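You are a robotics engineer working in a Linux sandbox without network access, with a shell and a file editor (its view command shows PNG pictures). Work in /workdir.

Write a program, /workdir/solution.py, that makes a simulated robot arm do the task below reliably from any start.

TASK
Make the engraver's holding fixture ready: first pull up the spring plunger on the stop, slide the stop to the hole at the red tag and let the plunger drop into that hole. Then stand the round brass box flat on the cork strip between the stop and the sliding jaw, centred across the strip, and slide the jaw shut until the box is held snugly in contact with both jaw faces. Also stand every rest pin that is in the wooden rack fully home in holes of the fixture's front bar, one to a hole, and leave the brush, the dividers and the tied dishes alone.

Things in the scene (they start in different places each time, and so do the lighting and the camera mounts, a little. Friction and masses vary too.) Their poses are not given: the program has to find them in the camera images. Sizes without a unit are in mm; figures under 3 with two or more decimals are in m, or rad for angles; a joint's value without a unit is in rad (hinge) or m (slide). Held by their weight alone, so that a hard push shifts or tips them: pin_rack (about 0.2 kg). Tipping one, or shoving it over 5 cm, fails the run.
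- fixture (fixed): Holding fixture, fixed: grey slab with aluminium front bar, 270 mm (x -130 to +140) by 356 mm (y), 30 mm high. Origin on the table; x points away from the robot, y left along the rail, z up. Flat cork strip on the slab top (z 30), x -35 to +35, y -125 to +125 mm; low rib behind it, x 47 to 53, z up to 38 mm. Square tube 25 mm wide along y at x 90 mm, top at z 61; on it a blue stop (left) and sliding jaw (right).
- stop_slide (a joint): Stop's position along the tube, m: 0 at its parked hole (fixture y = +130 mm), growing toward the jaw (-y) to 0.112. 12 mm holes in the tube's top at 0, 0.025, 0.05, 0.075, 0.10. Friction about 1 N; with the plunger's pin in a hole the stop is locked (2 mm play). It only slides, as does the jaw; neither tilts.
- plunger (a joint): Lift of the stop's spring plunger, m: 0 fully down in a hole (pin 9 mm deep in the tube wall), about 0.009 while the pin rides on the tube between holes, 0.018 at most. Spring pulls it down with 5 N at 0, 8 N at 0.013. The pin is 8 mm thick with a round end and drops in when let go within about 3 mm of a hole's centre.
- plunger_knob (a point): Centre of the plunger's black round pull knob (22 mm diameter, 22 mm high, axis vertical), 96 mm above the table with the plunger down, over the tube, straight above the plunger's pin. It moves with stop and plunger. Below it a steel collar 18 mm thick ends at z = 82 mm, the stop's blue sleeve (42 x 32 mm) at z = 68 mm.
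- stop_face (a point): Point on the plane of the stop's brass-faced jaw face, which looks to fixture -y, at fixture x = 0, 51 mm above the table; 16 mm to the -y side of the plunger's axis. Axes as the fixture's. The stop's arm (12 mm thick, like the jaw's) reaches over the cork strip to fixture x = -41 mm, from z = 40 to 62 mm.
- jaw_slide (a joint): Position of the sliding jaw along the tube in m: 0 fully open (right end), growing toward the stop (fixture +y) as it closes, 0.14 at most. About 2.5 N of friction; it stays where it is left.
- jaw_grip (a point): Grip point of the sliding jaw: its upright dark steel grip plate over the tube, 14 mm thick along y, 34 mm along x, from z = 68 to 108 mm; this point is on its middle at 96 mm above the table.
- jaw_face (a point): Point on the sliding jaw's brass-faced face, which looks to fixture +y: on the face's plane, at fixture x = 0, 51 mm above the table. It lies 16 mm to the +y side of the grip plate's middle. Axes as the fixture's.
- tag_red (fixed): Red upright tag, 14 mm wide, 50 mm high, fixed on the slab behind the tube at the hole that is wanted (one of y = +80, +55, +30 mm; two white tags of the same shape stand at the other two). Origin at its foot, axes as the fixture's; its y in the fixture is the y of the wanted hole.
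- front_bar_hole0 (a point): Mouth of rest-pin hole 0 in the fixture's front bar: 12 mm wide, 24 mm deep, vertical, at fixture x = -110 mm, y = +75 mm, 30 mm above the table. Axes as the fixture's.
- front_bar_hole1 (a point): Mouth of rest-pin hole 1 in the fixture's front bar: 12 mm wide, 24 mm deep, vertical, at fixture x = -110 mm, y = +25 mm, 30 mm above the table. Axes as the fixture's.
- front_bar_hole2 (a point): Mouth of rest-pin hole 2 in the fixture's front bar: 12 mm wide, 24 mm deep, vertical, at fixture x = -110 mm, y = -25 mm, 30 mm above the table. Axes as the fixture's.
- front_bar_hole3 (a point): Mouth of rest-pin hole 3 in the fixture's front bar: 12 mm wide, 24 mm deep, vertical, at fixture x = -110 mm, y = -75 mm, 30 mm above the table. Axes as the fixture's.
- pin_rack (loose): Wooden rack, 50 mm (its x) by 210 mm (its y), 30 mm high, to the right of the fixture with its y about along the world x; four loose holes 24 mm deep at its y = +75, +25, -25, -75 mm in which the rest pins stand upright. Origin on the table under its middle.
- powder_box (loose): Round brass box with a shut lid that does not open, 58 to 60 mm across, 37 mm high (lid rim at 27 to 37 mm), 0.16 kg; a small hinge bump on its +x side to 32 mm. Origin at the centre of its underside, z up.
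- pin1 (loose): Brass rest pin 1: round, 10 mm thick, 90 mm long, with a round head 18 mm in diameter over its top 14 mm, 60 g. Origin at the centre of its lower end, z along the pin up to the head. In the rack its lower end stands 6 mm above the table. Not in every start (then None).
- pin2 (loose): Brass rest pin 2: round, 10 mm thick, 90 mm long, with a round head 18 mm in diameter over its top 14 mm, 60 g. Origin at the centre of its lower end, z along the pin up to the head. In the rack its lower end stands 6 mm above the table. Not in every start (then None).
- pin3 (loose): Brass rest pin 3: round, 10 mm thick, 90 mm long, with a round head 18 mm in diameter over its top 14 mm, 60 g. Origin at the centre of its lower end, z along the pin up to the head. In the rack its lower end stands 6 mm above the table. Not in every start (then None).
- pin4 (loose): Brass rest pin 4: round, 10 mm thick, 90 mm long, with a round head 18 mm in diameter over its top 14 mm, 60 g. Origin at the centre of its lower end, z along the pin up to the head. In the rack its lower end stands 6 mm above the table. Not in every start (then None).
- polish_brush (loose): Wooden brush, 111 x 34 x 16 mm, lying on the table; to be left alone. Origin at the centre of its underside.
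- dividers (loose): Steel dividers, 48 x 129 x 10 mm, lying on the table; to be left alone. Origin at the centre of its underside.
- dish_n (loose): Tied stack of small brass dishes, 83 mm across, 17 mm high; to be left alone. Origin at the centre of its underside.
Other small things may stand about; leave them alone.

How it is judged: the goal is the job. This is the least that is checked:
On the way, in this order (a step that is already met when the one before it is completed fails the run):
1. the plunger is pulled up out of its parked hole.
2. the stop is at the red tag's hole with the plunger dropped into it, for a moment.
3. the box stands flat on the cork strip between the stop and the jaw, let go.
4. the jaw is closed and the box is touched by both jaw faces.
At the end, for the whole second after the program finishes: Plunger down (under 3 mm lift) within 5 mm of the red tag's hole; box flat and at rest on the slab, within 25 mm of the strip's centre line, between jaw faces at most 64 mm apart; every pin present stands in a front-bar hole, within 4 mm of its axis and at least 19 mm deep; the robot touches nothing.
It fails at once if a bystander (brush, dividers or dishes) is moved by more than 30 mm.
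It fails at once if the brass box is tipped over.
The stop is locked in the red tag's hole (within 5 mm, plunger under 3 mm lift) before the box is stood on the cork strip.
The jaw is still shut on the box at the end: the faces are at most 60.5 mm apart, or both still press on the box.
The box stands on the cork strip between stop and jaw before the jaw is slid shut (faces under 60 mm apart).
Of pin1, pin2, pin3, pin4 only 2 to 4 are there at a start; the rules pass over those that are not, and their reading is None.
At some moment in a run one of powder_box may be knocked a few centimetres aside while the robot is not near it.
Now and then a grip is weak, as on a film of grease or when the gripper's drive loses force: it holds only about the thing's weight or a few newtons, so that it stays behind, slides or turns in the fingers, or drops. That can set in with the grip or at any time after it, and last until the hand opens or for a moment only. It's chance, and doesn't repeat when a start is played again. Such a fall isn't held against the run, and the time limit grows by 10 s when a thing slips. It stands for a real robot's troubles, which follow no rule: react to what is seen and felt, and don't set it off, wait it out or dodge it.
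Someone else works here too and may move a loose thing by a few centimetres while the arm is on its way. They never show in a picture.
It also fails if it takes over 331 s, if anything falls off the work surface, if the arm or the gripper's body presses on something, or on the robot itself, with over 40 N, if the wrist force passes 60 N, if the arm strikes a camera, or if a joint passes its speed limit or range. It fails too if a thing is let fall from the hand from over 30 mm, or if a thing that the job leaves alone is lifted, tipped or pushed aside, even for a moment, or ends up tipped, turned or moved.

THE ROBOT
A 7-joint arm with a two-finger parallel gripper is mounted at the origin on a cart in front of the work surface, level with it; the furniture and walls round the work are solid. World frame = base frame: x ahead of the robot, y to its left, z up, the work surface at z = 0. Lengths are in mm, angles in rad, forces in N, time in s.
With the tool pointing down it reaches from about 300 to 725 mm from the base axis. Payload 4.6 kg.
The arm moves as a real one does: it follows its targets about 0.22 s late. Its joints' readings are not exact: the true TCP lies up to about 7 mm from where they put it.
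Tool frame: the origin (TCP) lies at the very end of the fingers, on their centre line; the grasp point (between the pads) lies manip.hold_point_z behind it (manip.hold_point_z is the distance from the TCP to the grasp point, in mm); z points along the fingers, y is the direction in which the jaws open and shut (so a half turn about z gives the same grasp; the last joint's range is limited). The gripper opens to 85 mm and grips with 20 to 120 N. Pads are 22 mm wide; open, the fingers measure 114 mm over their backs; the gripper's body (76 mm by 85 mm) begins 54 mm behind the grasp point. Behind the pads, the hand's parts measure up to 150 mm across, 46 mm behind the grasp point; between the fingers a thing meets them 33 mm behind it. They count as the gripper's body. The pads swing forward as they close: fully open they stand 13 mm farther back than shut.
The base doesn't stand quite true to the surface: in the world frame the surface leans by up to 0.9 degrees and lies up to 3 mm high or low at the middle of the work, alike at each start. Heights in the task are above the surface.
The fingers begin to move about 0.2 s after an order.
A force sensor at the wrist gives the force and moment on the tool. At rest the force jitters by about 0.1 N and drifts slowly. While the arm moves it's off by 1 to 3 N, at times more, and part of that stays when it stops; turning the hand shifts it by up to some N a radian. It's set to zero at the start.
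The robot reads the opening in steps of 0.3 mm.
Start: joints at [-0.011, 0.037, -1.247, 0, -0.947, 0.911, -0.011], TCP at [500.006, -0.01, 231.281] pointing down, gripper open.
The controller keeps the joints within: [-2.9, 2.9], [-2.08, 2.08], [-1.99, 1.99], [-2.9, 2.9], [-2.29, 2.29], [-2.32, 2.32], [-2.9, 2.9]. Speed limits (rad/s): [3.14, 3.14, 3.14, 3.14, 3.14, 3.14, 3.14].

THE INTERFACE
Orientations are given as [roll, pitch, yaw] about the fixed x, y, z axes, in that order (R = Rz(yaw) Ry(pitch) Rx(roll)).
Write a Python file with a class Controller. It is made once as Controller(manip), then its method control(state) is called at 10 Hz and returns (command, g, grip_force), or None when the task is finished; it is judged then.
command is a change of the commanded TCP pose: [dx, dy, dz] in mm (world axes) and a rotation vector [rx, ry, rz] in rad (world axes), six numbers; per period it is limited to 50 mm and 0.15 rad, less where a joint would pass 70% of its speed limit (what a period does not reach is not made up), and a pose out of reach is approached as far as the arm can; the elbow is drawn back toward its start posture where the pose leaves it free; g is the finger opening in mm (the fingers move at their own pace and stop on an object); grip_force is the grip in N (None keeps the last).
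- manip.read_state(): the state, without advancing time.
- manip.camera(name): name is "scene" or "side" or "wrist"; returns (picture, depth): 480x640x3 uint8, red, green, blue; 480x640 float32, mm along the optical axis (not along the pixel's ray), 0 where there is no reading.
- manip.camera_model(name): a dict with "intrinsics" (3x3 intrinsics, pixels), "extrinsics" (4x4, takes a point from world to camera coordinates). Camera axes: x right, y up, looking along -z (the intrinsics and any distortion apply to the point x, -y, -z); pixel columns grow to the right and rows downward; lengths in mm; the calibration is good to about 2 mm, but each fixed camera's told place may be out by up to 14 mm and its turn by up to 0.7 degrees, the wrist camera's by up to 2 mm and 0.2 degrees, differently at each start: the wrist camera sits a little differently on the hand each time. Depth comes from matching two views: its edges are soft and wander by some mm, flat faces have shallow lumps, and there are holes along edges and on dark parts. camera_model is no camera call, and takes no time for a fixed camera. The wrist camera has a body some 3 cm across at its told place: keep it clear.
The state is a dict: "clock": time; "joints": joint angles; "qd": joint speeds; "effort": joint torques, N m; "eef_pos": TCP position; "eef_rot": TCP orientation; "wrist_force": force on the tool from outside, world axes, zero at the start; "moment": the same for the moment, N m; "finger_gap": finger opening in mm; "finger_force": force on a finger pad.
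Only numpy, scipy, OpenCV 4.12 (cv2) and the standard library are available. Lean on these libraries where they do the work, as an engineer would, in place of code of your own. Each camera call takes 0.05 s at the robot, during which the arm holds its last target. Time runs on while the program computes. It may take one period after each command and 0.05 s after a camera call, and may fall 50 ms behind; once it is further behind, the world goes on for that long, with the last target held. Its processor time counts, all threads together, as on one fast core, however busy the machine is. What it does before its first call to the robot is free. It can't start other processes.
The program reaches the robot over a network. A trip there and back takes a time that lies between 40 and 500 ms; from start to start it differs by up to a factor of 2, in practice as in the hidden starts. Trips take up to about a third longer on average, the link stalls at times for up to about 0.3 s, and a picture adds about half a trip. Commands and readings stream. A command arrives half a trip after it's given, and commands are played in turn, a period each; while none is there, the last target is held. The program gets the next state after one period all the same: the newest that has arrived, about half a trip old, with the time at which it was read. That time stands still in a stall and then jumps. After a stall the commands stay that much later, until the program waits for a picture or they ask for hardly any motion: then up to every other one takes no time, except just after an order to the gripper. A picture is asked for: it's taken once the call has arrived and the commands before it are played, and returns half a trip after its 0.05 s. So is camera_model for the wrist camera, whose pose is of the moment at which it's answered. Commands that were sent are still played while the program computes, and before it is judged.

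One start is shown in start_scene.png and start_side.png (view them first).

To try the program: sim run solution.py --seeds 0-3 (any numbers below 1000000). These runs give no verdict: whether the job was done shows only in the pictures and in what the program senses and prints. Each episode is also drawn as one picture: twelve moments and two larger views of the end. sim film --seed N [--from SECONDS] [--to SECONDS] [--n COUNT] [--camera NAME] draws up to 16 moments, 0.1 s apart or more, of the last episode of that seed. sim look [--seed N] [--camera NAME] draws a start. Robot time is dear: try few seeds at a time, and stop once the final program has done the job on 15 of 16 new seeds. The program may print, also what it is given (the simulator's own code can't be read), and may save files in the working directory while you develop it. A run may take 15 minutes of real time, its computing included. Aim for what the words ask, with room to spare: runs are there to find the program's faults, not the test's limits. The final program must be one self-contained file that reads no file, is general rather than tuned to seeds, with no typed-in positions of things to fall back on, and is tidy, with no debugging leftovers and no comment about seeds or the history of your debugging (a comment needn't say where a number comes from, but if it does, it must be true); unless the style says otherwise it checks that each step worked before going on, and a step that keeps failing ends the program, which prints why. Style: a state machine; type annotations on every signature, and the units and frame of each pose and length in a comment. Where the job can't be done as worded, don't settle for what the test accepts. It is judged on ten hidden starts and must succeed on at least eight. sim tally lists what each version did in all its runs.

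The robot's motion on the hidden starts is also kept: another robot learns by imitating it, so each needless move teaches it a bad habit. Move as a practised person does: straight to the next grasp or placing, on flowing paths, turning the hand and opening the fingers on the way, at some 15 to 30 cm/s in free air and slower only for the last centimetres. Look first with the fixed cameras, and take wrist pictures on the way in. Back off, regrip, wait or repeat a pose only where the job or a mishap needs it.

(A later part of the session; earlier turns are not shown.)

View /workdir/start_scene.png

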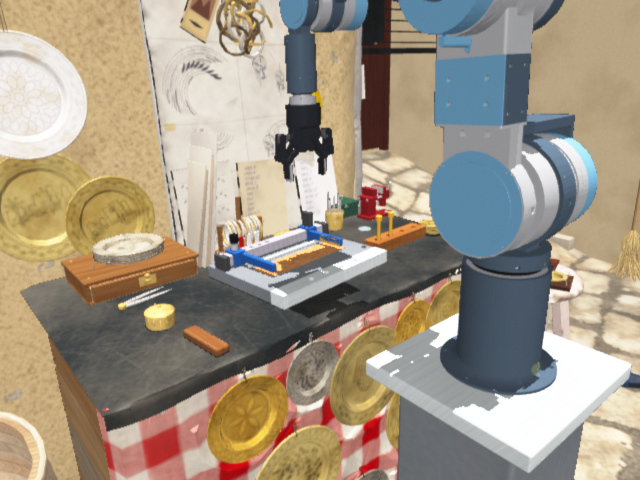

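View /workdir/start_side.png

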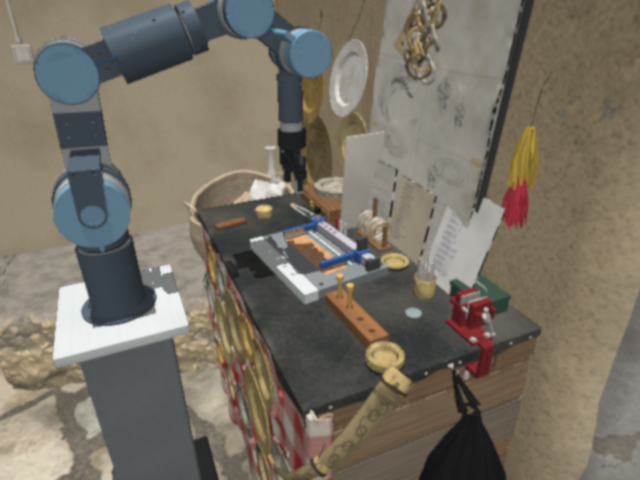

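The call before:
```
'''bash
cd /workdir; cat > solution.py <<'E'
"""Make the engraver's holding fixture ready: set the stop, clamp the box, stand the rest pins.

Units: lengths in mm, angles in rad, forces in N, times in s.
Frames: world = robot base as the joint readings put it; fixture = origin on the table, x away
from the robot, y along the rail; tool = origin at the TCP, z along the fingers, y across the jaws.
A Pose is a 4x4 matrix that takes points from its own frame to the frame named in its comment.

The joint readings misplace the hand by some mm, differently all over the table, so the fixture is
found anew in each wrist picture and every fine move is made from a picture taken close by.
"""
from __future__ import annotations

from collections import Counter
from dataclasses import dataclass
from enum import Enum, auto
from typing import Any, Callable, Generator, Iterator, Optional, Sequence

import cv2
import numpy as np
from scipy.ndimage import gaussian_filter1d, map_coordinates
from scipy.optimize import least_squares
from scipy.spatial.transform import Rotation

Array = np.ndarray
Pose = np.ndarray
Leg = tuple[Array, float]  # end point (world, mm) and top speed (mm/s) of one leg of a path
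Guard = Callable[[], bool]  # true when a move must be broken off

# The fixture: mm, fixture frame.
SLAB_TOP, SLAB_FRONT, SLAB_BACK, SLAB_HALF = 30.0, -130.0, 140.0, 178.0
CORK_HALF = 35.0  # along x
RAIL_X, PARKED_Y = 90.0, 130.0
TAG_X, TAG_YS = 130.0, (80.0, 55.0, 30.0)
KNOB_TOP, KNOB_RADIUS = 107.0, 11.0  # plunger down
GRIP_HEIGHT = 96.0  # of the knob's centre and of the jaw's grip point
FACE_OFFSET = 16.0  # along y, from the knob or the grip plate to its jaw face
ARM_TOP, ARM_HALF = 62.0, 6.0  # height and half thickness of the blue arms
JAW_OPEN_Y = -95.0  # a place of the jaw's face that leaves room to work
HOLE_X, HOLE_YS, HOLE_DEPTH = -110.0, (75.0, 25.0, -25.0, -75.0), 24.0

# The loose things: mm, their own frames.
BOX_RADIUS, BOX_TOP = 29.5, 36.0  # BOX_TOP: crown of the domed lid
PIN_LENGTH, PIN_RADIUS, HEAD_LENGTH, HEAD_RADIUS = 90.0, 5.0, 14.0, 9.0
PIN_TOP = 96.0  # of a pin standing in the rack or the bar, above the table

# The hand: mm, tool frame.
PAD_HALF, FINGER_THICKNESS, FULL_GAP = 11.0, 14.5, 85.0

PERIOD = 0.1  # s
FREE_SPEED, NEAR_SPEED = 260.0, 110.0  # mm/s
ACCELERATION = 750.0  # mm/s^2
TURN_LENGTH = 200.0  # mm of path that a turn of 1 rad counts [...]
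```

    x, y, z = cv2.split(points := view.in_frame(fixture))
    top = (view.valid & (x > SLAB_FRONT + 5) & (x < SLAB_BACK - 5) & (np.abs(y) < SLAB_HALF - 5)
           & (np.abs(z - SLAB_TOP) < 12))
    if top.sum() < 4000:
        return fixture
    fixture = fixture @ level_frame(points[top][::7], (6, 3, 1.5)) @ make_pose(np.eye(3), -SLAB_TOP * UP)
    height = np.where(view.valid, view.in_frame(fixture)[..., 2] - SLAB_TOP, np.nan)
    ys, xs = np.arange(-168.0, 169.0, 4.0), np.arange(SLAB_FRONT + 6, 60.0, 3.0)
    edges = [(np.c_[0 * ys + SLAB_FRONT, ys], vec(-1, 0, 0), False)]
    for side in (-1, 1):
        edges.append((np.c_[xs, 0 * xs + side * (SLAB_HALF - 0.4)], vec(0, side, 0), False))
        edges.append((np.c_[0 * ys + side * CORK_HALF, 0.7 * ys], vec(side, 0, 0), True))
    for reach in (9.0, 3.0):
        eye = unapply(fixture, view.camera[:3, 3])
        rows = [np.c_[np.diag([0.1, 0.1, 30.0]), np.zeros(3)]]  # keeps what no edge shows
        for xy, outward, cork in edges:
            edge = np.c_[xy, np.full(len(xy), SLAB_TOP)]
            if not cork and (eye - edge[0]) @ outward > 0:
                continue  # the slab's side face hides the outline
            offset = edge_offsets(view, fixture, height, edge, outward, cork, reach)
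            row = np.c_[np.tile(outward[:2], (len(edge), 1)), np.cross(edge, outward)[:, 2], offset]
            if np.isfinite(offset).sum() >= 6:
                rows.append(row[np.isfinite(offset)])
        system = np.vstack(rows)
        dx, dy, yaw = least_squares(lambda p: system[:, :3] @ p - system[:, 3], np.zeros(3),
                                    loss="soft_l1", f_scale=0.3, x_scale=[1, 1, 0.01]).x
        fixture = fixture @ make_pose(turn(yaw * UP), vec(dx, dy, 0))
    return fixture


def find_red_tag(view: View, fixture: Pose) -> Optional[float]:
    """y (fixture frame, mm) of the hole at the red tag."""
    body = np.stack(np.meshgrid([TAG_X], np.arange(-5.0, 6.0), np.arange(34.0, 79.0, 2)), -1)
    red = view.red.astype(np.float32)
    shares = [np.nan_to_num(view.sample(red, apply(fixture, body + vec(0, y, 0)))).mean()
              for y in TAG_YS]
    return TAG_YS[int(np.argmax(shares))] if max(shares) > 0.25 else None


def find_knob(view: View, fixture: Pose) -> Optional[Array]:
    """Centre of the top of the plunger's knob (fixture frame, mm)."""
    x, y, z = cv2.split(points := view.in_frame(fixture))
    near = view.valid & (np.abs(x - RAIL_X) < 18) & (y > 0) & (y < PARKED_Y + 20)
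    near &= (z > KNOB_TOP - 7) & (z < KNOB_TOP + 24)
    for blob in blobs(cv2.dilate(near.astype(np.uint8), np.ones((7, 7))), 500):
        knob = points[blob & near]
        top = np.percentile(knob[:, 2], 65)
        centre, misfit = fit_circle(knob[knob[:, 2] > top - 5, :2], KNOB_RADIUS)
        if misfit < 2.2:
            return np.r_[centre, top]
    return None


def find_faces(view: View, fixture: Pose, stop_y: float) -> tuple[Optional[float], Optional[float]]:
    """y (fixture frame, mm) of the stop's face, expected near stop_y, and of the jaw's face."""
    x, y, z = cv2.split(view.in_frame(fixture))
    tops = view.valid & view.blue & (x > -38) & (x < 58) & (np.abs(z - ARM_TOP) < 2.5)

    def face(arm: Array, side: float) -> Optional[float]:
        if arm.sum() < 100:
            return None
        return float(np.percentile(y[arm], [4, 96]).mean() + side * ARM_HALF)

    return (face(tops & (np.abs(y - stop_y - ARM_HALF) < 15), -1.0),
            face(tops & (y < stop_y - 15) & (y > -SLAB_HALF), 1.0))


# ------------------------------------------------------------------------ seeing the loose things

@dataclass
class Box:
    base: Array  # centre of the underside, world, mm
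    tilt: float  # rad from level
    hinge_yaw: float  # of the line through hinge and clasp, fixture frame, rad


@dataclass
class Pin:
    tip: Array  # centre of the lower end, world, mm
    axis: Array  # unit vector from the tip to the head, world


def above_table(view: View, fixture: Pose) -> Array:
    """A fixed camera's points in the fixture frame (mm), with z as the height above the table."""
    x, y, z = cv2.split(points := view.in_frame(fixture))
    table = view.valid & (np.abs(x) < 200) & (np.abs(y) < 500) & (np.abs(y) > 200) & (np.abs(z) < 35)
    points[..., 2] = unapply(level_frame(points[table][::5], (10, 5, 3)), points)[..., 2]
    return points


def spot_box(view: View, fixture: Pose) -> Optional[Array]:
    """Rough centre of the box's underside (world, mm), from a fixed camera."""
    x, y, z = cv2.split(points := above_table(view, fixture))
    mask = view.valid & filled(view.brass) & (z > 12) & (np.abs(x) < 230) & (np.abs(y) < 600)
    spots = []
    for blob in blobs(mask & (np.abs(y) > SLAB_HALF), 40):
        xy = points[blob][:, :2]
        sight = unit(xy.mean(axis=0) - unapply(fixture, view.camera[:3, 3])[:2])
        width = np.ptp(np.percentile(xy @ np.array([-sight[1], sight[0]]), [1, 99]))
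        misfit = abs(width - 2 * BOX_RADIUS) + 2 * abs(np.percentile(z[blob], 95) - BOX_TOP)
        spots.append((misfit, np.median(points[blob & (z > np.median(z[blob]))], axis=0)))
    misfit, centre = min(spots, key=lambda spot: spot[0], default=(np.inf, None))
    return apply(fixture, centre * [1, 1, 0]) if misfit < 30 else None


def spot_rack_pin(view: View, fixture: Pose) -> Optional[Array]:
    """Rough top (world, mm) of the rack's pin that is nearest the fixture, from a fixed camera."""
    x, y, z = cv2.split(points := above_table(view, fixture))
    right = view.valid & (np.abs(x) < 170) & (y < 10 - SLAB_HALF) & (y > -600)
    wood = right & ~view.brass & (view.warmth > 0.35 * view.grey) & (np.abs(z - SLAB_TOP) < 8)
    for rack in blobs(cv2.dilate(wood.astype(np.uint8), np.ones((5, 5))), 200):
        centre, size, angle = cv2.minAreaRect(points[rack & wood][:, :2])
        if max(size) < 130 or min(size) > 90:
            continue
        local = (points[..., :2] - centre) @ turn(np.radians(angle) * UP)[:2, :2]
        pins = right & (np.abs(local) < np.array(size) / 2 + 8).all(axis=-1) & (z > 60) & (z < 110)
        if pins.sum() > 10:
            first = pins & (y > np.percentile(y[pins], 95) - 20)
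            return apply(fixture, vec(np.median(x[first]), np.median(y[first]), PIN_TOP))
    return None


def find_box(view: View, fixture: Pose, near: Array, reach: float) -> Optional[Box]:
    """The box, lid up, within `reach` mm of `near` (world, mm), from a wrist picture."""
    x, y, z = cv2.split(points := view.in_frame(fixture))
    guess = unapply(fixture, near)
    on_slab = (x > SLAB_FRONT) & (x < SLAB_BACK) & (np.abs(y) < SLAB_HALF)
    brass = filled(view.brass) & view.measured & (z > 14 + SLAB_TOP * on_slab)
    brass &= np.hypot(x - guess[0], y - guess[1]) < reach + BOX_RADIUS
    for blob in blobs(cv2.morphologyEx(brass.astype(np.uint8), cv2.MORPH_OPEN, np.ones((7, 7))), 1200):
        body = points[blob]
        upper = body[body[:, 2] > np.percentile(body[:, 2], 90) - 14]
        centre, misfit = fit_circle(upper[:, :2], BOX_RADIUS)
        offset = upper[:, :2] - centre
        radius = np.linalg.norm(offset, axis=1)
        lid = radius < 23
        if misfit > 3 or lid.sum() < 500:
            continue
        design = np.c_[offset[lid], np.ones(lid.sum()), radius[lid] ** 2]
        slope_x, slope_y, crown, bulge = np.linalg.lstsq(design, upper[lid, 2], rcond=None)[0]
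        if bulge > -0.003:
            continue  # no dome
        around = points[brass & (np.abs(z - crown + 5) < 9)][:, :2] - centre
        return Box(apply(fixture, np.r_[centre, crown - BOX_TOP]),
                   float(np.arctan(np.hypot(slope_x, slope_y))), hinge_yaw(around))
    return None


def hinge_yaw(lid: Array) -> float:
    """Direction (rad) of the two opposite bumps on a lid, from its points (n, 2; mm, centred)."""
    radius = np.linalg.norm(lid, axis=1)
    near = radius < BOX_RADIUS + 7
    sector = (np.arctan2(lid[near, 1], lid[near, 0]) % (2 * np.pi) * 60 / np.pi).astype(int) % 120
    outline = np.full(120, BOX_RADIUS - 2)
    np.maximum.at(outline, sector, radius[near])
    bumps = gaussian_filter1d(outline, 1, mode="wrap") - gaussian_filter1d(outline, 5, mode="wrap")
    return float((np.argmax(bumps[:60] + bumps[60:]) + 0.5) * np.pi / 60)


def find_heads(view: View, fixture: Pose) -> list[Array]:
    """Centres of the tops (fixture frame, mm) of the pins that stand upright, from left to right."""
    points = view.in_frame(fixture)
    high = view.valid & filled(view.brass) & (np.abs(points[..., 2] - PIN_TOP - 8) < 22)
    heads = []
    for blob in blobs(high, 120):
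        head = points[blob]
        top = np.median(head[head[:, 2] > np.percentile(head[:, 2], 90) - 3, 2])
        centre, misfit = fit_circle(head[head[:, 2] > top - 2.5, :2], HEAD_RADIUS - 0.5)
        if misfit < 2.2:
            heads.append(np.r_[centre, top])
    return sorted(heads, key=lambda head: -head[1])


def pin_distance(pin: Pin, points: Array) -> Array:
    """Signed distance (mm) of world points (n, 3; mm) from the pin's surface."""
    along = (points - pin.tip) @ pin.axis
    radial = np.linalg.norm(points - pin.tip - along[:, None] * pin.axis, axis=1)
    shaft = np.maximum(radial - PIN_RADIUS, np.abs(along - PIN_LENGTH / 2) - PIN_LENGTH / 2)
    head = np.maximum(radial - HEAD_RADIUS,
                      np.abs(along - PIN_LENGTH + HEAD_LENGTH / 2) - HEAD_LENGTH / 2)
    return np.minimum(shaft, head)


def pin_outline(pin: Pin, eye: Array) -> Array:
    """World points (mm) of the shaft's outline, both sides and the tip, as seen from `eye`."""
    side = unit(np.cross(pin.axis, eye - pin.tip))
    front = np.cross(side, pin.axis) * np.sign((eye - pin.tip) @ pin.axis)
    shaft = pin.tip + np.linspace(3, 55, 14)[:, None] * pin.axis
    arc = ring(24)[2:11] @ np.array([side, front])
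    return np.vstack([shaft + PIN_RADIUS * side, shaft - PIN_RADIUS * side, pin.tip + PIN_RADIUS * arc])


def fit_pin(view: View, blob: Array) -> Optional[Pin]:
    """The pin that explains a brass patch's depth and outline, if one does."""
    core = view.points[(cv2.erode(blob.astype(np.uint8), np.ones((5, 5))) > 0) & view.measured]
    if len(core) < 60:
        return None
    core = core[::max(1, len(core) // 300)].astype(float)
    centre = core.mean(axis=0)
    axis = np.linalg.svd(core - centre, full_matrices=False)[2][0]
    along = (core - centre) @ axis
    low, high = np.percentile(along, [1, 99])
    if not 60 < high - low < 105:
        return None
    eye = view.camera[:3, 3]
    grown = cv2.dilate(blob.astype(np.uint8), np.ones((3, 3))) > 0
    shape = (grown & (view.warmth > np.median(view.warmth[blob]) / 2) | filled(blob)
             & (cv2.erode(blob.astype(np.uint8), np.ones((3, 3))) > 0)).astype(np.uint8)
    outside = (cv2.distanceTransform(1 - shape, cv2.DIST_L2, 5)
               - cv2.distanceTransform(shape, cv2.DIST_L2, 5) + shape - 0.5)  # pixels
    pixel = np.linalg.norm(centre - eye) / view.intrinsics[0, 0]  # mm

    def model(p: Array) -> Pin:
        direction = unit(p[3:])
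        return Pin(p[:3] - direction * PIN_LENGTH / 2, direction)

    def misfit(p: Array) -> Array:
        pin = model(p)
        outline = np.nan_to_num(view.sample(outside, pin_outline(pin, eye)).astype(float))
        return np.r_[pin_distance(pin, core), 3 * pixel * outline, np.linalg.norm(p[3:]) - PIN_LENGTH]

    middle = centre + axis * (low + high) / 2 + 3 * unit(centre - eye)
    fit = min((least_squares(misfit, np.r_[middle, sign * PIN_LENGTH * axis], loss="soft_l1",
                             f_scale=0.7, diff_step=1e-4, max_nfev=25, ftol=1e-4) for sign in (-1, 1)),
              key=lambda result: result.cost)
    return model(fit.x) if np.percentile(np.abs(fit.fun[:len(core)]), 80) < 1.6 else None


def find_held_pin(view: View) -> Optional[Pin]:
    """The pin between the fingers."""
    x, y, z = cv2.split(view.in_frame(view.tool))
    between = view.measured & (np.abs(y) < 14) & (np.hypot(x, z + 15) < 100)
    pads = between & (np.hypot(x, z + 15) < 28)
    for blob in blobs(filled(view.brass), 300):
        if (blob & pads).sum() > 100:
            return fit_pin(view, blob)
    return None


def count_hits(points: Array, grasp: Pose, gap: float) -> int:
    """How many world points (n, 3; mm) the hand sweeps on its way in to `grasp`, `gap` mm open."""
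    x, y, z = unapply(grasp, points).T
    tip = -13.0 * (gap / FULL_GAP) ** 2
    fingers = ((np.abs(x) < PAD_HALF + 2) & (np.abs(y) > gap / 2 - 2) & (z < tip + 1)
               & (np.abs(y) < gap / 2 + FINGER_THICKNESS + 2))
    links = (np.abs(x) < 23) & (np.abs(y) < 62 + gap / 5) & (z < -42)
    body = (np.hypot(x, y) < 48) & (z < -68)
    camera = (np.hypot(x - 74, y - 19) < 28) & (z < -115)
    return int((fingers | links | body | camera).sum())


# --------------------------------------------------------------------------------------- motion

def round_corners(points: Array, speeds: Sequence[float], bend: float) -> tuple[Array, Array]:
    """Closely spaced points (mm) and top speeds (mm/s) of a polyline with corners cut `bend` mm."""
    legs = np.diff(points, axis=0)
    lengths = np.linalg.norm(legs, axis=1)
    cuts = np.r_[0, np.minimum(bend, np.minimum(lengths[:-1], lengths[1:]) / 2), 0]
    t = np.linspace(0, 1, 60, endpoint=False)[:, None]
    path, limit = [], []
    for k, leg in enumerate(legs):
        start, end = points[k] + unit(leg) * cuts[k], points[k + 1] - unit(leg) * cuts[k + 1]
        path.append(start + t * (end - start))
        limit.append(np.full(len(t), speeds[k]))
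        if k + 1 < len(legs):
            after = points[k + 1] + unit(legs[k + 1]) * cuts[k + 1]
            path.append((1 - t) ** 2 * end + 2 * t * (1 - t) * points[k + 1] + t ** 2 * after)
            corner = np.linalg.norm(unit(legs[k + 1]) - unit(leg))
            through = np.sqrt(2 * ACCELERATION * max(cuts[k + 1], 1.0) / max(corner, 1e-3))
            limit.append(np.minimum(np.repeat(speeds[k:k + 2], len(t) // 2), through))
    return np.vstack(path + [points[-1:]]), np.r_[np.concatenate(limit), 0.0]


def plan_path(start: Pose, legs: Sequence[Leg], rot: Array, lead: Array, bend: float,
              turning: tuple[float, float]) -> list[Pose]:
    """Tool poses (world, mm), one a period, that take the point `lead` (tool, mm) along the legs.

    The hand turns to `rot` over the share `turning` of the way, never through the half turn.
    """
    corners = np.array([apply(start, lead)] + [point for point, _ in legs])
    path, speed = round_corners(corners, [top for _, top in legs], bend)
    steps = np.linalg.norm(np.diff(path, axis=0), axis=1) + 1e-6
    share = np.clip((np.r_[0, np.cumsum(steps)] / steps.sum() - turning[0]) / np.ptp(turning), 0, 1)
    share = share * share * (3 - 2 * share)
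    first, last = split_turn(start[:3, :3]), split_turn(rot)
    turns = np.diff(share) * np.linalg.norm(last - first) * TURN_LENGTH
    effort = np.maximum(steps, turns)
    speed[:-1] = np.minimum(speed[:-1] * effort / steps, FREE_SPEED)
    speed[0] = 0.0
    for k in range(len(effort)):
        speed[k + 1] = min(speed[k + 1], np.sqrt(speed[k] ** 2 + 2 * ACCELERATION * effort[k]))
    for k in reversed(range(len(effort))):
        speed[k] = min(speed[k], np.sqrt(speed[k + 1] ** 2 + 2 * ACCELERATION * effort[k]))
    times = np.r_[0, np.cumsum(2 * effort / (speed[:-1] + speed[1:]))]
    poses = []
    for time in np.linspace(0, times[-1], int(times[-1] / PERIOD) + 2)[1:]:
        turned = join_turn(first + (last - first) * np.interp(time, times, share))
        point = np.array([np.interp(time, times, column) for column in path.T])
        poses.append(make_pose(turned, point - turned @ lead))
    return poses


class Arm:
    """Moves, grips and looks. Its generators yield one command a period."""

    def __init__(self, manip: Any) -> None:
        self.manip = manip
        self.state: dict[str, Any] = manip.read_state()
        self.target = tool_pose(self.state)  # commanded tool pose, world, mm
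        self.gap, self.grip_force = FULL_GAP, 30.0  # ordered opening (mm) and grip (N)
        self.bias = np.zeros(3)  # wrist force when last free and at rest, world, N
        model = manip.camera_model("wrist")
        self.intrinsics = model["intrinsics"]
        self.mount = np.linalg.inv(model["extrinsics"] @ self.target)  # camera pose, tool, mm

    @property
    def position(self) -> Array:
        """Commanded TCP position, world, mm."""
        return self.target[:3, 3]

    @property
    def force(self) -> Array:
        """Force on the tool from outside, world, N."""
        return self.state["wrist_force"] - self.bias

    def step(self, pose: Pose) -> Array:
        """The command that makes `pose` (world, mm) the target."""
        change = Rotation.from_matrix(pose[:3, :3] @ self.target[:3, :3].T).as_rotvec()
        command = np.r_[pose[:3, 3] - self.position, change]
        self.target = pose
        return command

    def move(self, legs: Sequence[Leg], rot: Optional[Array] = None, *, lead: Array = np.zeros(3),
             bend: float = 30.0, turning: tuple[float, float] = (0.0, 1.0),
             guard: Optional[Guard] = None) -> Generator[Array, None, bool]:
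        """Follow a path (see plan_path); False if the guard broke it off."""
        rot = self.target[:3, :3] if rot is None else rot
        for pose in plan_path(self.target, legs, rot, lead, bend, turning):
            if guard is not None and guard():
                yield from self.halt()
                return False
            yield self.step(pose)
        return True

    def halt(self) -> Iterator[Array]:
        """Take the target back to where the hand was last seen to be, and come to rest there."""
        back = make_pose(self.target[:3, :3], self.state["eef_pos"])
        while (way := np.linalg.norm(back[:3, 3] - self.position)) > 25:
            yield self.step(make_pose(back[:3, :3], self.position + (back[:3, 3] - self.position) * 25 / way))
        yield self.step(back)
        for _ in range(3):
            yield np.zeros(6)

    def settle(self, within: float, guard: Optional[Guard] = None) -> Generator[Array, None, bool]:
        """Wait until the hand has caught up to `within` mm or stopped; False if the guard fired."""
        for waited in range(12):
            if guard is not None and guard():
                yield from self.halt()
                return False
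            lag = np.linalg.inv(self.target) @ tool_pose(self.state)
            behind = np.linalg.norm(apply(lag, -100 * UP) + 100 * UP) + np.linalg.norm(lag[:3, 3])
            if behind / 2 < within or (waited > 3 and np.abs(self.state["qd"]).max() < 0.006):
                break
            yield np.zeros(6)
        return True

    def grip(self, width: float, force: float) -> Generator[Array, None, bool]:
        """Close the fingers with `force` N; True if they hold something about `width` mm wide."""
        before = last = self.state
        self.gap, self.grip_force = max(width - 14, 0.0), force
        for _ in range(20):
            yield np.zeros(6)
            gap = self.state["finger_gap"]
            still = self.state["clock"] > last["clock"] + 0.05 and abs(gap - last["finger_gap"]) < 0.5
            if gap < before["finger_gap"] - 2 and (still or self.state["finger_force"] > 0.7 * force):
                break
            last = self.state
        return abs(self.state["finger_gap"] - width) < 6

    def release(self, gap: float) -> Iterator[Array]:
        """Open the fingers to `gap` mm and wait until they have let go."""
        free = min(self.state["finger_gap"] + 3, gap - 2)
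        self.gap = gap
        for _ in range(15):
            yield np.zeros(6)
            if self.state["finger_gap"] > free:
                break

    def look(self) -> View:
        """Take a wrist picture; the hand may still be slowing down."""
        before = self.manip.read_state()
        rgb, depth = self.manip.camera("wrist")
        self.state = self.manip.read_state()
        early, late = tool_pose(before), tool_pose(self.state)
        back = min(PICTURE_AGE / max(self.state["clock"] - before["clock"], 1e-3), 1.0)
        change = Rotation.from_matrix(early[:3, :3] @ late[:3, :3].T).as_rotvec()
        tool = make_pose(turn(back * change) @ late[:3, :3], late[:3, 3] + back * (early - late)[:3, 3])
        self.bias = self.state["wrist_force"]
        return View(rgb, depth, self.intrinsics, tool @ self.mount, tool)

    def look_from(self, camera: str) -> View:
        """Take a picture with a fixed camera."""
        model = self.manip.camera_model(camera)
        return View(*self.manip.camera(camera), model["intrinsics"], np.linalg.inv(model["extrinsics"]))


# -------------------------------------------------------------------------------- state machine

class State(Enum):
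    SURVEY = auto()
    CHECK_STOP = auto()
    SLIDE_STOP = auto()
    PICK_BOX = auto()
    PLACE_BOX = auto()
    CHECK_BOX = auto()
    OPEN_JAW = auto()
    CLOSE_JAW = auto()
    PICK_PIN = auto()
    INSERT_PIN = auto()
    RECOVER_PIN = auto()
    CHECK_ALL = auto()
    DONE = auto()


Step = Generator[Array, None, State]  # yields commands, returns the next state


class Controller:
    """One method per state; each does its step, checks it and names the next state."""

    def __init__(self, manip: Any) -> None:
        self.arm = Arm(manip)
        self.hold = manip.hold_point_z  # mm from the TCP back to the grasp point
        self.fixture = np.eye(4)  # pose, world, mm, as of the last wrist picture
        self.rail = np.eye(4)  # the same, as seen with the hand leaning over the rail
        self.knob = np.zeros(3)  # top of the knob, fixture frame, mm
        self.hole_y: Optional[float] = None  # the red tag's hole, fixture frame, mm
        self.jaw_y = 0.0  # the jaw's face, fixture frame, mm
        self.box = np.zeros(3)  # centre of the box's underside when last seen, world, mm
        self.rack: list[Array] = []  # tops of the pins left in the rack, world, mm
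        self.pin_count = 0  # pins known to exist
        self.filled: set[float] = set()  # y (fixture frame, mm) of the bar's holes that hold a pin
        self.held = Pin(np.zeros(3), -UP)  # the pin in the hand, tool frame, mm
        self.trouble = ""  # what last went wrong
        self.commands = self.run()

    def control(self, state: dict[str, Any]) -> Optional[tuple[Array, float, float]]:
        self.arm.state = state
        command = next(self.commands, None)
        return None if command is None else (command, self.arm.gap, self.arm.grip_force)

    def run(self) -> Iterator[Array]:
        state, tries = State.SURVEY, Counter()
        try:
            while state is not State.DONE:
                tries[state, len(self.filled)] += 1
                if tries[state, len(self.filled)] > MAX_TRIES:
                    raise StepFailed(f"it keeps failing: {self.trouble}")
                state = yield from getattr(self, state.name.lower())()
            print(f"Done: stop locked, box clamped, {len(self.filled)} pins home.")
        except StepFailed as reason:
            print(f"Gave up in {state.name}: {reason}")

    # Helpers

    def mishap(self, what: str) -> None:
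        self.trouble = what
        print(f"{self.arm.state['clock']:.1f} s: {what}")

    def at(self, x: float, y: float, z: float) -> Array:
        """World point (mm) of a point in the fixture frame (mm)."""
        return apply(self.fixture, vec(x, y, z))

    def raised(self, point: Array, z: float) -> Array:
        """The world point (mm) moved up or down to `z` mm above the table."""
        x, y, _ = unapply(self.fixture, point)
        return self.at(x, y, z)

    def hand(self, yaw: float = 0.0, lean: float = 0.0) -> Array:
        """World orientation of the hand at `yaw` to the fixture, leaning toward the robot (rad)."""
        return self.fixture[:3, :3] @ join_turn(vec(0.0, -lean, yaw))

    def look(self) -> View:
        view = self.arm.look()
        self.fixture = refine_fixture(view, self.fixture)
        return view

    def pushes(self, limit: float) -> Guard:
        return lambda: bool(np.linalg.norm(self.arm.force) > limit)

    def lost(self, width: float) -> bool:
        """Whether the fingers have closed on past a thing `width` mm wide."""
        return self.arm.state["finger_gap"] < width - 9

    def rail_point(self, y: float, lift: float = 0.0) -> Array:
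        """TCP position (world, mm) that grips the knob or the plate at y (mm), `lift` mm up."""
        return apply(self.rail, vec(RAIL_X, y, GRIP_HEIGHT + lift)) + 13 * self.hand(lean=RAIL_LEAN)[:, 2]

    @property
    def stop_y(self) -> float:
        """y of the stop's face once it is set, fixture frame, mm."""
        return self.hole_y - FACE_OFFSET

    # The stop

    def survey(self) -> Step:
        arm = self.arm
        scene, side, wrist = arm.look_from("scene"), arm.look_from("side"), arm.look()
        arm.mount[:3, 3] -= mount_error(wrist, arm.state["finger_gap"])
        wrist = wrist.remounted(arm.mount)
        self.rail = self.fixture = refine_fixture(wrist, find_fixture(wrist))
        _, self.jaw_y = find_faces(wrist, self.fixture, PARKED_Y - FACE_OFFSET)
        box = first_found(spot_box(view, self.fixture) for view in (scene, side))
        pin = first_found(spot_rack_pin(view, self.fixture) for view in (side, scene))
        for name, found in (("sliding jaw", self.jaw_y), ("brass box", box), ("pin rack", pin)):
            if found is None:
                raise StepFailed(f"the cameras do not show the {name}")
        self.box, self.rack = box, [pin]
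        arm.gap = 40.0
        yield from arm.move([(self.rail_point(PARKED_Y, 55), FREE_SPEED)], self.hand(lean=RAIL_LEAN))
        yield from arm.settle(3.0)
        return State.CHECK_STOP

    def check_stop(self) -> Step:
        """From above the knob: is the plunger down in the red tag's hole?"""
        view = self.look()
        self.hole_y = self.hole_y or find_red_tag(view, self.fixture)
        knob = find_knob(view, self.fixture)
        if knob is None or self.hole_y is None:
            self.mishap("the knob or the red tag is not seen")
            yield from self.arm.move([(self.arm.position + vec(-5, -8, 8), NEAR_SPEED)])
            yield from self.arm.settle(3.0)
            return State.CHECK_STOP
        self.knob, self.rail = knob, self.fixture
        if abs(knob[1] - self.hole_y) < 5 and knob[2] < KNOB_TOP + 3.5:
            return State.PICK_BOX
        self.trouble = "the plunger is not down in the red tag's hole"
        return State.SLIDE_STOP

    def slide_stop(self) -> Step:
        """Grip the knob, pull it up, slide the stop to the red tag and let the plunger drop."""
        arm = self.arm
        y, lift = self.knob[1], max(self.knob[2] - KNOB_TOP, 0.0) if self.knob[2] > KNOB_TOP + 3.5 else 0.0
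        legs = [(self.rail_point(y, lift + 28), NEAR_SPEED), (self.rail_point(y, lift), 70.0)]
        if not (yield from arm.move(legs, self.hand(lean=RAIL_LEAN), guard=self.pushes(12))):
            self.mishap("the fingers met something on the way to the knob")
        elif not (yield from arm.grip(2 * KNOB_RADIUS, 30.0)):
            self.mishap("the fingers missed the knob")
        else:
            yield from arm.move([(self.rail_point(y, 14), 50.0)], guard=self.pushes(30))
            yield from arm.settle(2.5)

            def slipped() -> bool:
                """The spring no longer pulls on the hand, or the stop is caught in a hole."""
                return arm.force[2] > -4.5 or abs(arm.force @ self.rail[:3, 1]) > 8

            way = np.clip(self.hole_y - y, -5, 5)
            legs = [(self.rail_point(y + way, 14), 20.0), (self.rail_point(self.hole_y, 14), 45.0)]
            if not ((yield from arm.move(legs, guard=slipped)) and (yield from arm.settle(2.0, slipped))):
                self.mishap("the knob slipped in the fingers")
        yield from arm.release(40.0)
        yield from arm.move([(self.raised(arm.position, 140), FREE_SPEED)])
        yield from arm.settle(20.0)
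        return State.CHECK_STOP

    # The box

    def pick_box(self) -> Step:
        """Look at the box on the way in, then grip it clear of its hinge and its neighbours."""
        arm = self.arm
        arm.gap = FULL_GAP
        floor = unapply(self.fixture, self.box)[2]
        rot = self.hand(np.radians(70.0))
        yield from arm.move([(self.raised(self.box, 125 + floor) - 55 * rot[:, 0], FREE_SPEED)], rot)
        yield from arm.settle(25.0)
        view = self.look()
        box = find_box(view, self.fixture, self.box, 170.0)
        if box is None:
            self.mishap("the box is not where it was last seen")
            box = yield from self.search_box()
            self.box = box.base
            return State.PICK_BOX
        self.box, rot = box.base, self.box_grasp(view, box)
        up = self.fixture[:3, 2]
        yield from arm.move([(self.box + 58 * up, FREE_SPEED)], rot, turning=(0.0, 0.9))
        yield from arm.settle(12.0)
        box = find_box(arm.look(), self.fixture, self.box, 80.0)
        if box is None or np.linalg.norm(box.base - self.box) > 10:
            self.mishap("the box has been moved")
            self.box = self.box if box is None else box.base
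            return State.PICK_BOX
        self.box = box.base
        legs = [(self.box + 40 * up, NEAR_SPEED), (self.box + 8 * up, 80.0)]
        if not (yield from arm.move(legs, guard=self.pushes(10))):
            self.mishap("the fingers met something on the way to the box")
        elif (yield from arm.grip(2 * BOX_RADIUS, 35.0)):
            return State.PLACE_BOX
        else:
            self.mishap("the fingers missed the box")
        yield from arm.release(FULL_GAP)
        yield from arm.move([(self.box + 80 * up, NEAR_SPEED)])
        return State.PICK_BOX

    def search_box(self) -> Generator[Array, None, Box]:
        """Look for the box from high up."""
        for point in (self.arm.position, self.at(-30, 130, 0)):
            yield from self.arm.move([(self.raised(point, 240), FREE_SPEED)], self.hand())
            yield from self.arm.settle(10.0)
            box = find_box(self.look(), self.fixture, point, 350.0)
            if box is not None:
                return box
        raise StepFailed("the box is nowhere to be seen with its lid up")

    def box_grasp(self, view: View, box: Box) -> Array:
        """Hand orientation (world) with free room that keeps hinge and clasp off pads and jaws."""
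        points = view.points[::3, ::3][view.valid[::3, ::3]]
        distance = np.linalg.norm((points - box.base)[:, :2], axis=1)
        points = points[(distance > BOX_RADIUS + 5) & (distance < 120)]

        def cost(yaw: float) -> float:
            from_pads = abs((box.hinge_yaw - yaw) % np.pi - np.pi / 2)
            grasp = make_pose(self.hand(yaw), box.base + 8 * self.fixture[:3, 2])
            return (count_hits(points, grasp, FULL_GAP) + 0.3 * abs(yaw - np.radians(75.0))
                    + 4 * abs(from_pads - np.radians(40.0)))

        return self.hand(min(np.radians(np.arange(-10.0, 156.0, 5.0)), key=cost))

    def place_box(self) -> Step:
        """Carry the box over the stop's arm and stand it on the cork, against the stop's face."""
        arm = self.arm
        base = unapply(arm.target, self.box)  # the box's underside, tool frame, mm
        over = self.at(0, self.stop_y - BOX_RADIUS - 6, ARM_TOP + 16)
        legs = [(self.raised(self.box, ARM_TOP + 24), FREE_SPEED), (over, FREE_SPEED)]
        carried = yield from arm.move(legs, self.hand(np.pi / 2), lead=base, bend=45.0,
                                      turning=(0.15, 0.95), guard=lambda: self.lost(2 * BOX_RADIUS))
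        yield from arm.settle(4.0)
        view = self.look()
        self.box = apply(view.tool, base)
        box = find_box(view, self.fixture, self.box, 25.0)
        if not carried or self.lost(2 * BOX_RADIUS) or box is None:
            self.mishap("the box slipped out of the fingers")
            self.box = self.raised(self.box, 0.0)
            yield from arm.release(FULL_GAP)
            return State.PICK_BOX
        face = find_faces(view, self.fixture, self.stop_y)[0] or self.stop_y
        y = face - BOX_RADIUS
        legs = [(self.at(0, y - 5, ARM_TOP), NEAR_SPEED), (self.at(0, y - 4, SLAB_TOP + 5), NEAR_SPEED),
                (self.at(0, y - 0.5, SLAB_TOP + 0.7), 20.0)]
        yield from arm.move(legs, self.hand(np.pi / 2), lead=unapply(view.tool, box.base), bend=8.0,
                            guard=self.pushes(12))
        self.box = self.at(0, y, SLAB_TOP)
        yield from arm.release(78.0)
        yield from arm.move([(self.raised(arm.position, 122), FREE_SPEED)])
        yield from arm.settle(30.0)
        return State.CHECK_BOX

    def check_box(self) -> Step:
        yield from ()
        return self.judge_box(self.look())

    def judge_box(self, view: View) -> State:
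        """What the picture says is still to be done for the box; PICK_PIN if it is clamped."""
        box = find_box(view, self.fixture, self.box, 120.0)
        stop, jaw = find_faces(view, self.fixture, self.stop_y)
        stop, self.jaw_y = stop or self.stop_y, self.jaw_y if jaw is None else jaw
        self.box = self.box if box is None else box.base
        x, y, z = unapply(self.fixture, self.box)
        if (box is None or box.tilt > 0.07 or abs(z - SLAB_TOP) > 3 or abs(x) > 8
                or not stop - BOX_RADIUS - 15 < y < stop):
            self.mishap("the box does not stand flat on the middle of the cork by the stop")
            return State.OPEN_JAW if self.jaw_y > stop - 2 * BOX_RADIUS - 25 else State.PICK_BOX
        if stop - self.jaw_y > 2 * BOX_RADIUS + 3:
            self.trouble = "the jaw does not shut on the box"
            return State.CLOSE_JAW
        return State.PICK_PIN

    # The jaw

    def grip_jaw(self) -> Generator[Array, None, bool]:
        arm, y = self.arm, self.jaw_y - FACE_OFFSET
        arm.gap = 38.0
        legs = [(self.rail_point(y, 50), FREE_SPEED), (self.rail_point(y, 22), NEAR_SPEED),
                (self.rail_point(y), 70.0)]
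        reached = yield from arm.move(legs, self.hand(lean=RAIL_LEAN), bend=20.0, turning=(0.0, 0.8),
                                      guard=self.pushes(15))
        if reached and (yield from arm.grip(14.0, 25.0)):
            return True
        self.mishap("the fingers missed the jaw's grip plate")
        return False

    def leave_jaw(self) -> Iterator[Array]:
        """Let go of the plate and rise to where the wrist camera sees the box."""
        arm = self.arm
        yield from arm.release(36.0)
        legs = [(self.raised(arm.position, 135), FREE_SPEED),
                (self.at(5, self.stop_y - 75, 145), FREE_SPEED)]
        yield from arm.move(legs, self.hand(), bend=22.0, turning=(0.3, 1.0))
        yield from arm.settle(25.0)

    def close_jaw(self) -> Step:
        """Slide the jaw up to the box, then creep on until the box is felt against the stop."""
        arm = self.arm
        if (yield from self.grip_jaw()):
            touch = unapply(self.fixture, self.box)[1] - BOX_RADIUS - FACE_OFFSET
            shut = self.stop_y - 2 * BOX_RADIUS - FACE_OFFSET
            start = self.jaw_y - FACE_OFFSET
            legs = [(self.rail_point(max(touch - 3, start)), 90.0), (self.rail_point(shut + 10), 9.0)]
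            along = self.rail[:3, 1]
            for pose in plan_path(arm.target, legs, arm.target[:3, :3], np.zeros(3), 0.0, (0.0, 1.0)):
                if arm.force @ along < -10:
                    break
                yield arm.step(pose)
            if (arm.position - arm.state["eef_pos"]) @ along > 8:
                self.mishap("the jaw met something early")
                yield from arm.halt()
            self.jaw_y = unapply(self.rail, arm.state["eef_pos"])[1] + FACE_OFFSET
        yield from self.leave_jaw()
        return State.CHECK_BOX

    def open_jaw(self) -> Step:
        """Make room to place the box again."""
        if (yield from self.grip_jaw()):
            legs = [(self.rail_point(JAW_OPEN_Y - FACE_OFFSET), 70.0)]
            yield from self.arm.move(legs, guard=self.pushes(20))
            self.jaw_y = JAW_OPEN_Y
        yield from self.leave_jaw()
        return State.CHECK_BOX

    # The pins

    def pick_pin(self) -> Step:
        """Look at the rack on the way in and grip the head of the pin nearest the fixture."""
        arm = self.arm
        if not self.rack:
            return State.CHECK_ALL
        arm.gap = 36.0
        up = self.fixture[:3, 2]
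        legs = [(self.raised(arm.position, max(unapply(self.fixture, arm.position)[2], PIN_TOP + 36)), FREE_SPEED),
                (self.rack[0] + 34 * up, FREE_SPEED)]
        yield from arm.move(legs, self.hand(), bend=22.0, turning=(0.1, 1.0))
        yield from arm.settle(6.0)
        heads = [apply(self.fixture, head) for head in find_heads(arm.look(), self.fixture)
                 if head[1] < -SLAB_HALF]
        self.rack = [head for head in heads if np.linalg.norm(head - self.rack[0]) < 220]
        if not self.rack:
            self.mishap("no pin stands where one was last seen")
            return State.CHECK_ALL
        self.pin_count = max(self.pin_count, len(self.filled) + len(self.rack))
        top = self.rack[0]
        if np.linalg.norm((top - arm.position)[:2]) > 45:
            return State.PICK_PIN
        depth = self.hold + HEAD_LENGTH / 2  # mm from the pin's top down to the TCP
        legs = [(top + 12 * up, NEAR_SPEED), (top - depth * up, 80.0)]
        if not (yield from arm.move(legs, bend=10.0, guard=self.pushes(8))):
            self.mishap("the fingers met something on the way to the pin")
        elif (yield from arm.grip(2 * HEAD_RADIUS, 22.0)):
            self.held = Pin((PIN_LENGTH - depth) * UP, -UP)
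            return State.INSERT_PIN
        else:
            self.mishap("the fingers missed the pin")
        yield from arm.release(36.0)
        return State.PICK_PIN

    def insert_pin(self) -> Step:
        """Carry the pin to the bar's next hole, line it up by eye and push it home."""
        arm = self.arm
        y = next(y for y in HOLE_YS if y not in self.filled)
        tip = apply(arm.target, self.held.tip)

        def lost() -> bool:
            return self.lost(2 * HEAD_RADIUS)

        legs = [(self.raised(tip, SLAB_TOP + 40), 160.0), (self.at(HOLE_X + 8, y - 70, SLAB_TOP + 26), FREE_SPEED),
                (self.at(HOLE_X, y, SLAB_TOP + 15), FREE_SPEED)]
        yield from arm.move(legs, lead=self.held.tip, bend=24.0, guard=lost)
        for _ in range(MAX_TRIES):
            yield from arm.settle(2.0)
            view = self.look()
            pin = None if lost() else find_held_pin(view)
            if pin is None:
                self.mishap("the pin slipped out of the fingers")
                yield from arm.release(36.0)
                return State.RECOVER_PIN
            self.held = Pin(unapply(view.tool, pin.tip), pin.axis @ view.tool[:3, :3])
            correction = swing(pin.axis, self.fixture[:3, 2])
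            rot = turn(correction) @ view.tool[:3, :3]
            hover = self.at(HOLE_X, y, SLAB_TOP + 15)
            if np.linalg.norm(correction) < 0.08 and np.linalg.norm(pin.tip - hover) < 12:
                legs = [(self.at(HOLE_X, y, SLAB_TOP + 7), 60.0), (self.at(HOLE_X, y, SLAB_TOP + 2), 30.0),
                        (self.at(HOLE_X, y, SLAB_TOP - 5), 12.0),
                        (self.at(HOLE_X, y, SLAB_TOP - HOLE_DEPTH + 1.5), 50.0)]
                if (yield from arm.move(legs, rot, lead=self.held.tip, bend=3.0, turning=(0.0, 0.25),
                                        guard=lambda: arm.force[2] > 5)):
                    yield from arm.release(36.0)
                    self.filled.add(y)
                    self.rack = self.rack[1:]
                    return State.PICK_PIN
                self.mishap("the pin met the rim of its hole")
            yield from arm.move([(hover, NEAR_SPEED)], rot, lead=self.held.tip, guard=lost)
        raise StepFailed("the pin does not go into its hole")

    def recover_pin(self) -> Step:
        yield from ()
        raise StepFailed("a pin has fallen")

    def check_all(self) -> Step:
        """Rise clear of the work and look it all over."""
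        arm = self.arm
        legs = [(self.raised(arm.position, PIN_TOP + 40), FREE_SPEED), (self.at(-70, 0, 185), FREE_SPEED)]
        yield from arm.move(legs, self.hand(), turning=(0.3, 1.0))
        yield from arm.settle(10.0)
        view = self.look()
        heads = find_heads(view, self.fixture)
        self.filled = {y for y in HOLE_YS for head in heads
                       if np.hypot(head[0] - HOLE_X, head[1] - y) < 10 and head[2] < PIN_TOP + 3}
        if len(self.filled) < self.pin_count:
            self.mishap("a pin is missing from the bar")
            return State.RECOVER_PIN
        state = self.judge_box(view)
        return State.DONE if state is State.PICK_PIN else state


def first_found(candidates: Iterator[Optional[Array]]) -> Optional[Array]:
    return next((found for found in candidates if found is not None), None)
E
python3 - <<'E'
s=open('/workdir/solution.py').read()
s=s.replace('''        self.rgb, self.intrinsics, self.camera, self.tool = rgb, intrinsics, camera, tool
''','''        self.rgb, self.depth, self.intrinsics = rgb, depth, intrinsics
        self.camera, self.tool = camera, tool
''').replace("wrist = wrist.remounted(arm.mount)","wrist = View(wrist.rgb, wrist.depth, wrist.intrinsics, wrist.tool @ arm.mount, wrist.tool)")
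open('/workdir/solution.py','w').write(s)
E
cat > t1.py <<'E'
from solution import *
import pickle,time
np.set_printoptions(precision=2,suppress=True,linewidth=160)
for i in range(6):
    D=pickle.load(open(f'data/p{i}.pkl','rb'));T=tool_pose(D['state'])
    V={c:View(D[c][0],D[c][1],D[c][2]['intrinsics'],np.linalg.inv(D[c][2]['extrinsics']),T if c=='wrist' else None) for c in ['scene','side','wrist']}
    t=time.process_time();w=V['wrist'];e=mount_error(w,85.44);f0=find_fixture(w);f=refine_fixture(w,f0)
    print(i,e,f0[:3,3],f[:3,3],np.degrees(f[1,0]).round(2),find_faces(w,f,114),time.process_time()-t)
    print('   ',[spot_box(V[c],f) for c in ['scene','side']],[spot_rack_pin(V[c],f) for c in ['side','scene']],time.process_time()-t)
log,pics=pickle.load(open('data/e0.pkl','rb'));f=None
for tag,im,d,cm,a,b in pics:
    if cm is None: continue
    t=time.process_time();v=View(im,d,cm['intrinsics'],np.linalg.inv(cm['extrinsics']),tool_pose(b))
    if f is None: f=find_fixture(v)
    f=refine_fixture(v,f);print(tag,f[:3,3],np.degrees(f[1,0]).round(2),f[:2,2]*100,time.process_time()-t)
    if 'knob' in tag: print('  ',find_knob(v,f),find_red_tag(v,f),find_faces(v,f,39))
    if 'box' in tag: print('  ',find_box(v,f,vec(530,335,0),100))
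    if 'pin' in tag: print('  ',find_heads(v,f))
    if 'over' in tag or 'held' in tag: p=find_held_pin(v);print('  ',p and (unapply(v.tool,p.tip),p.axis@v.tool[:3,:3]*100,unapply(f,p.tip)))
    print('  ',time.process_time()-t)
E
python3 t1.py
```

```text
Traceback (most recent call last):
  File "/workdir/t1.py", line 7, in <module>
    t=time.process_time();w=V['wrist'];e=mount_error(w,85.44);f0=find_fixture(w);f=refine_fixture(w,f0)
                                                                 ~~~~~~~~~~~~^^^
  File "/workdir/solution.py", line 227, in find_fixture
    yaw = (np.radians(cv2.minAreaRect(points[slab][:, :2])[2]) + np.pi / 4) % (np.pi / 2)
                      ~~~~~~~~~~~~~~~^^^^^^^^^^^^^^^^^^^^^
cv2.error: OpenCV(4.12.0) /io/opencv/modules/imgproc/src/convhull.cpp:143: error: (-215:Assertion failed) total >= 0 && (depth == CV_32F || depth == CV_32S) in function 'convexHull'
```

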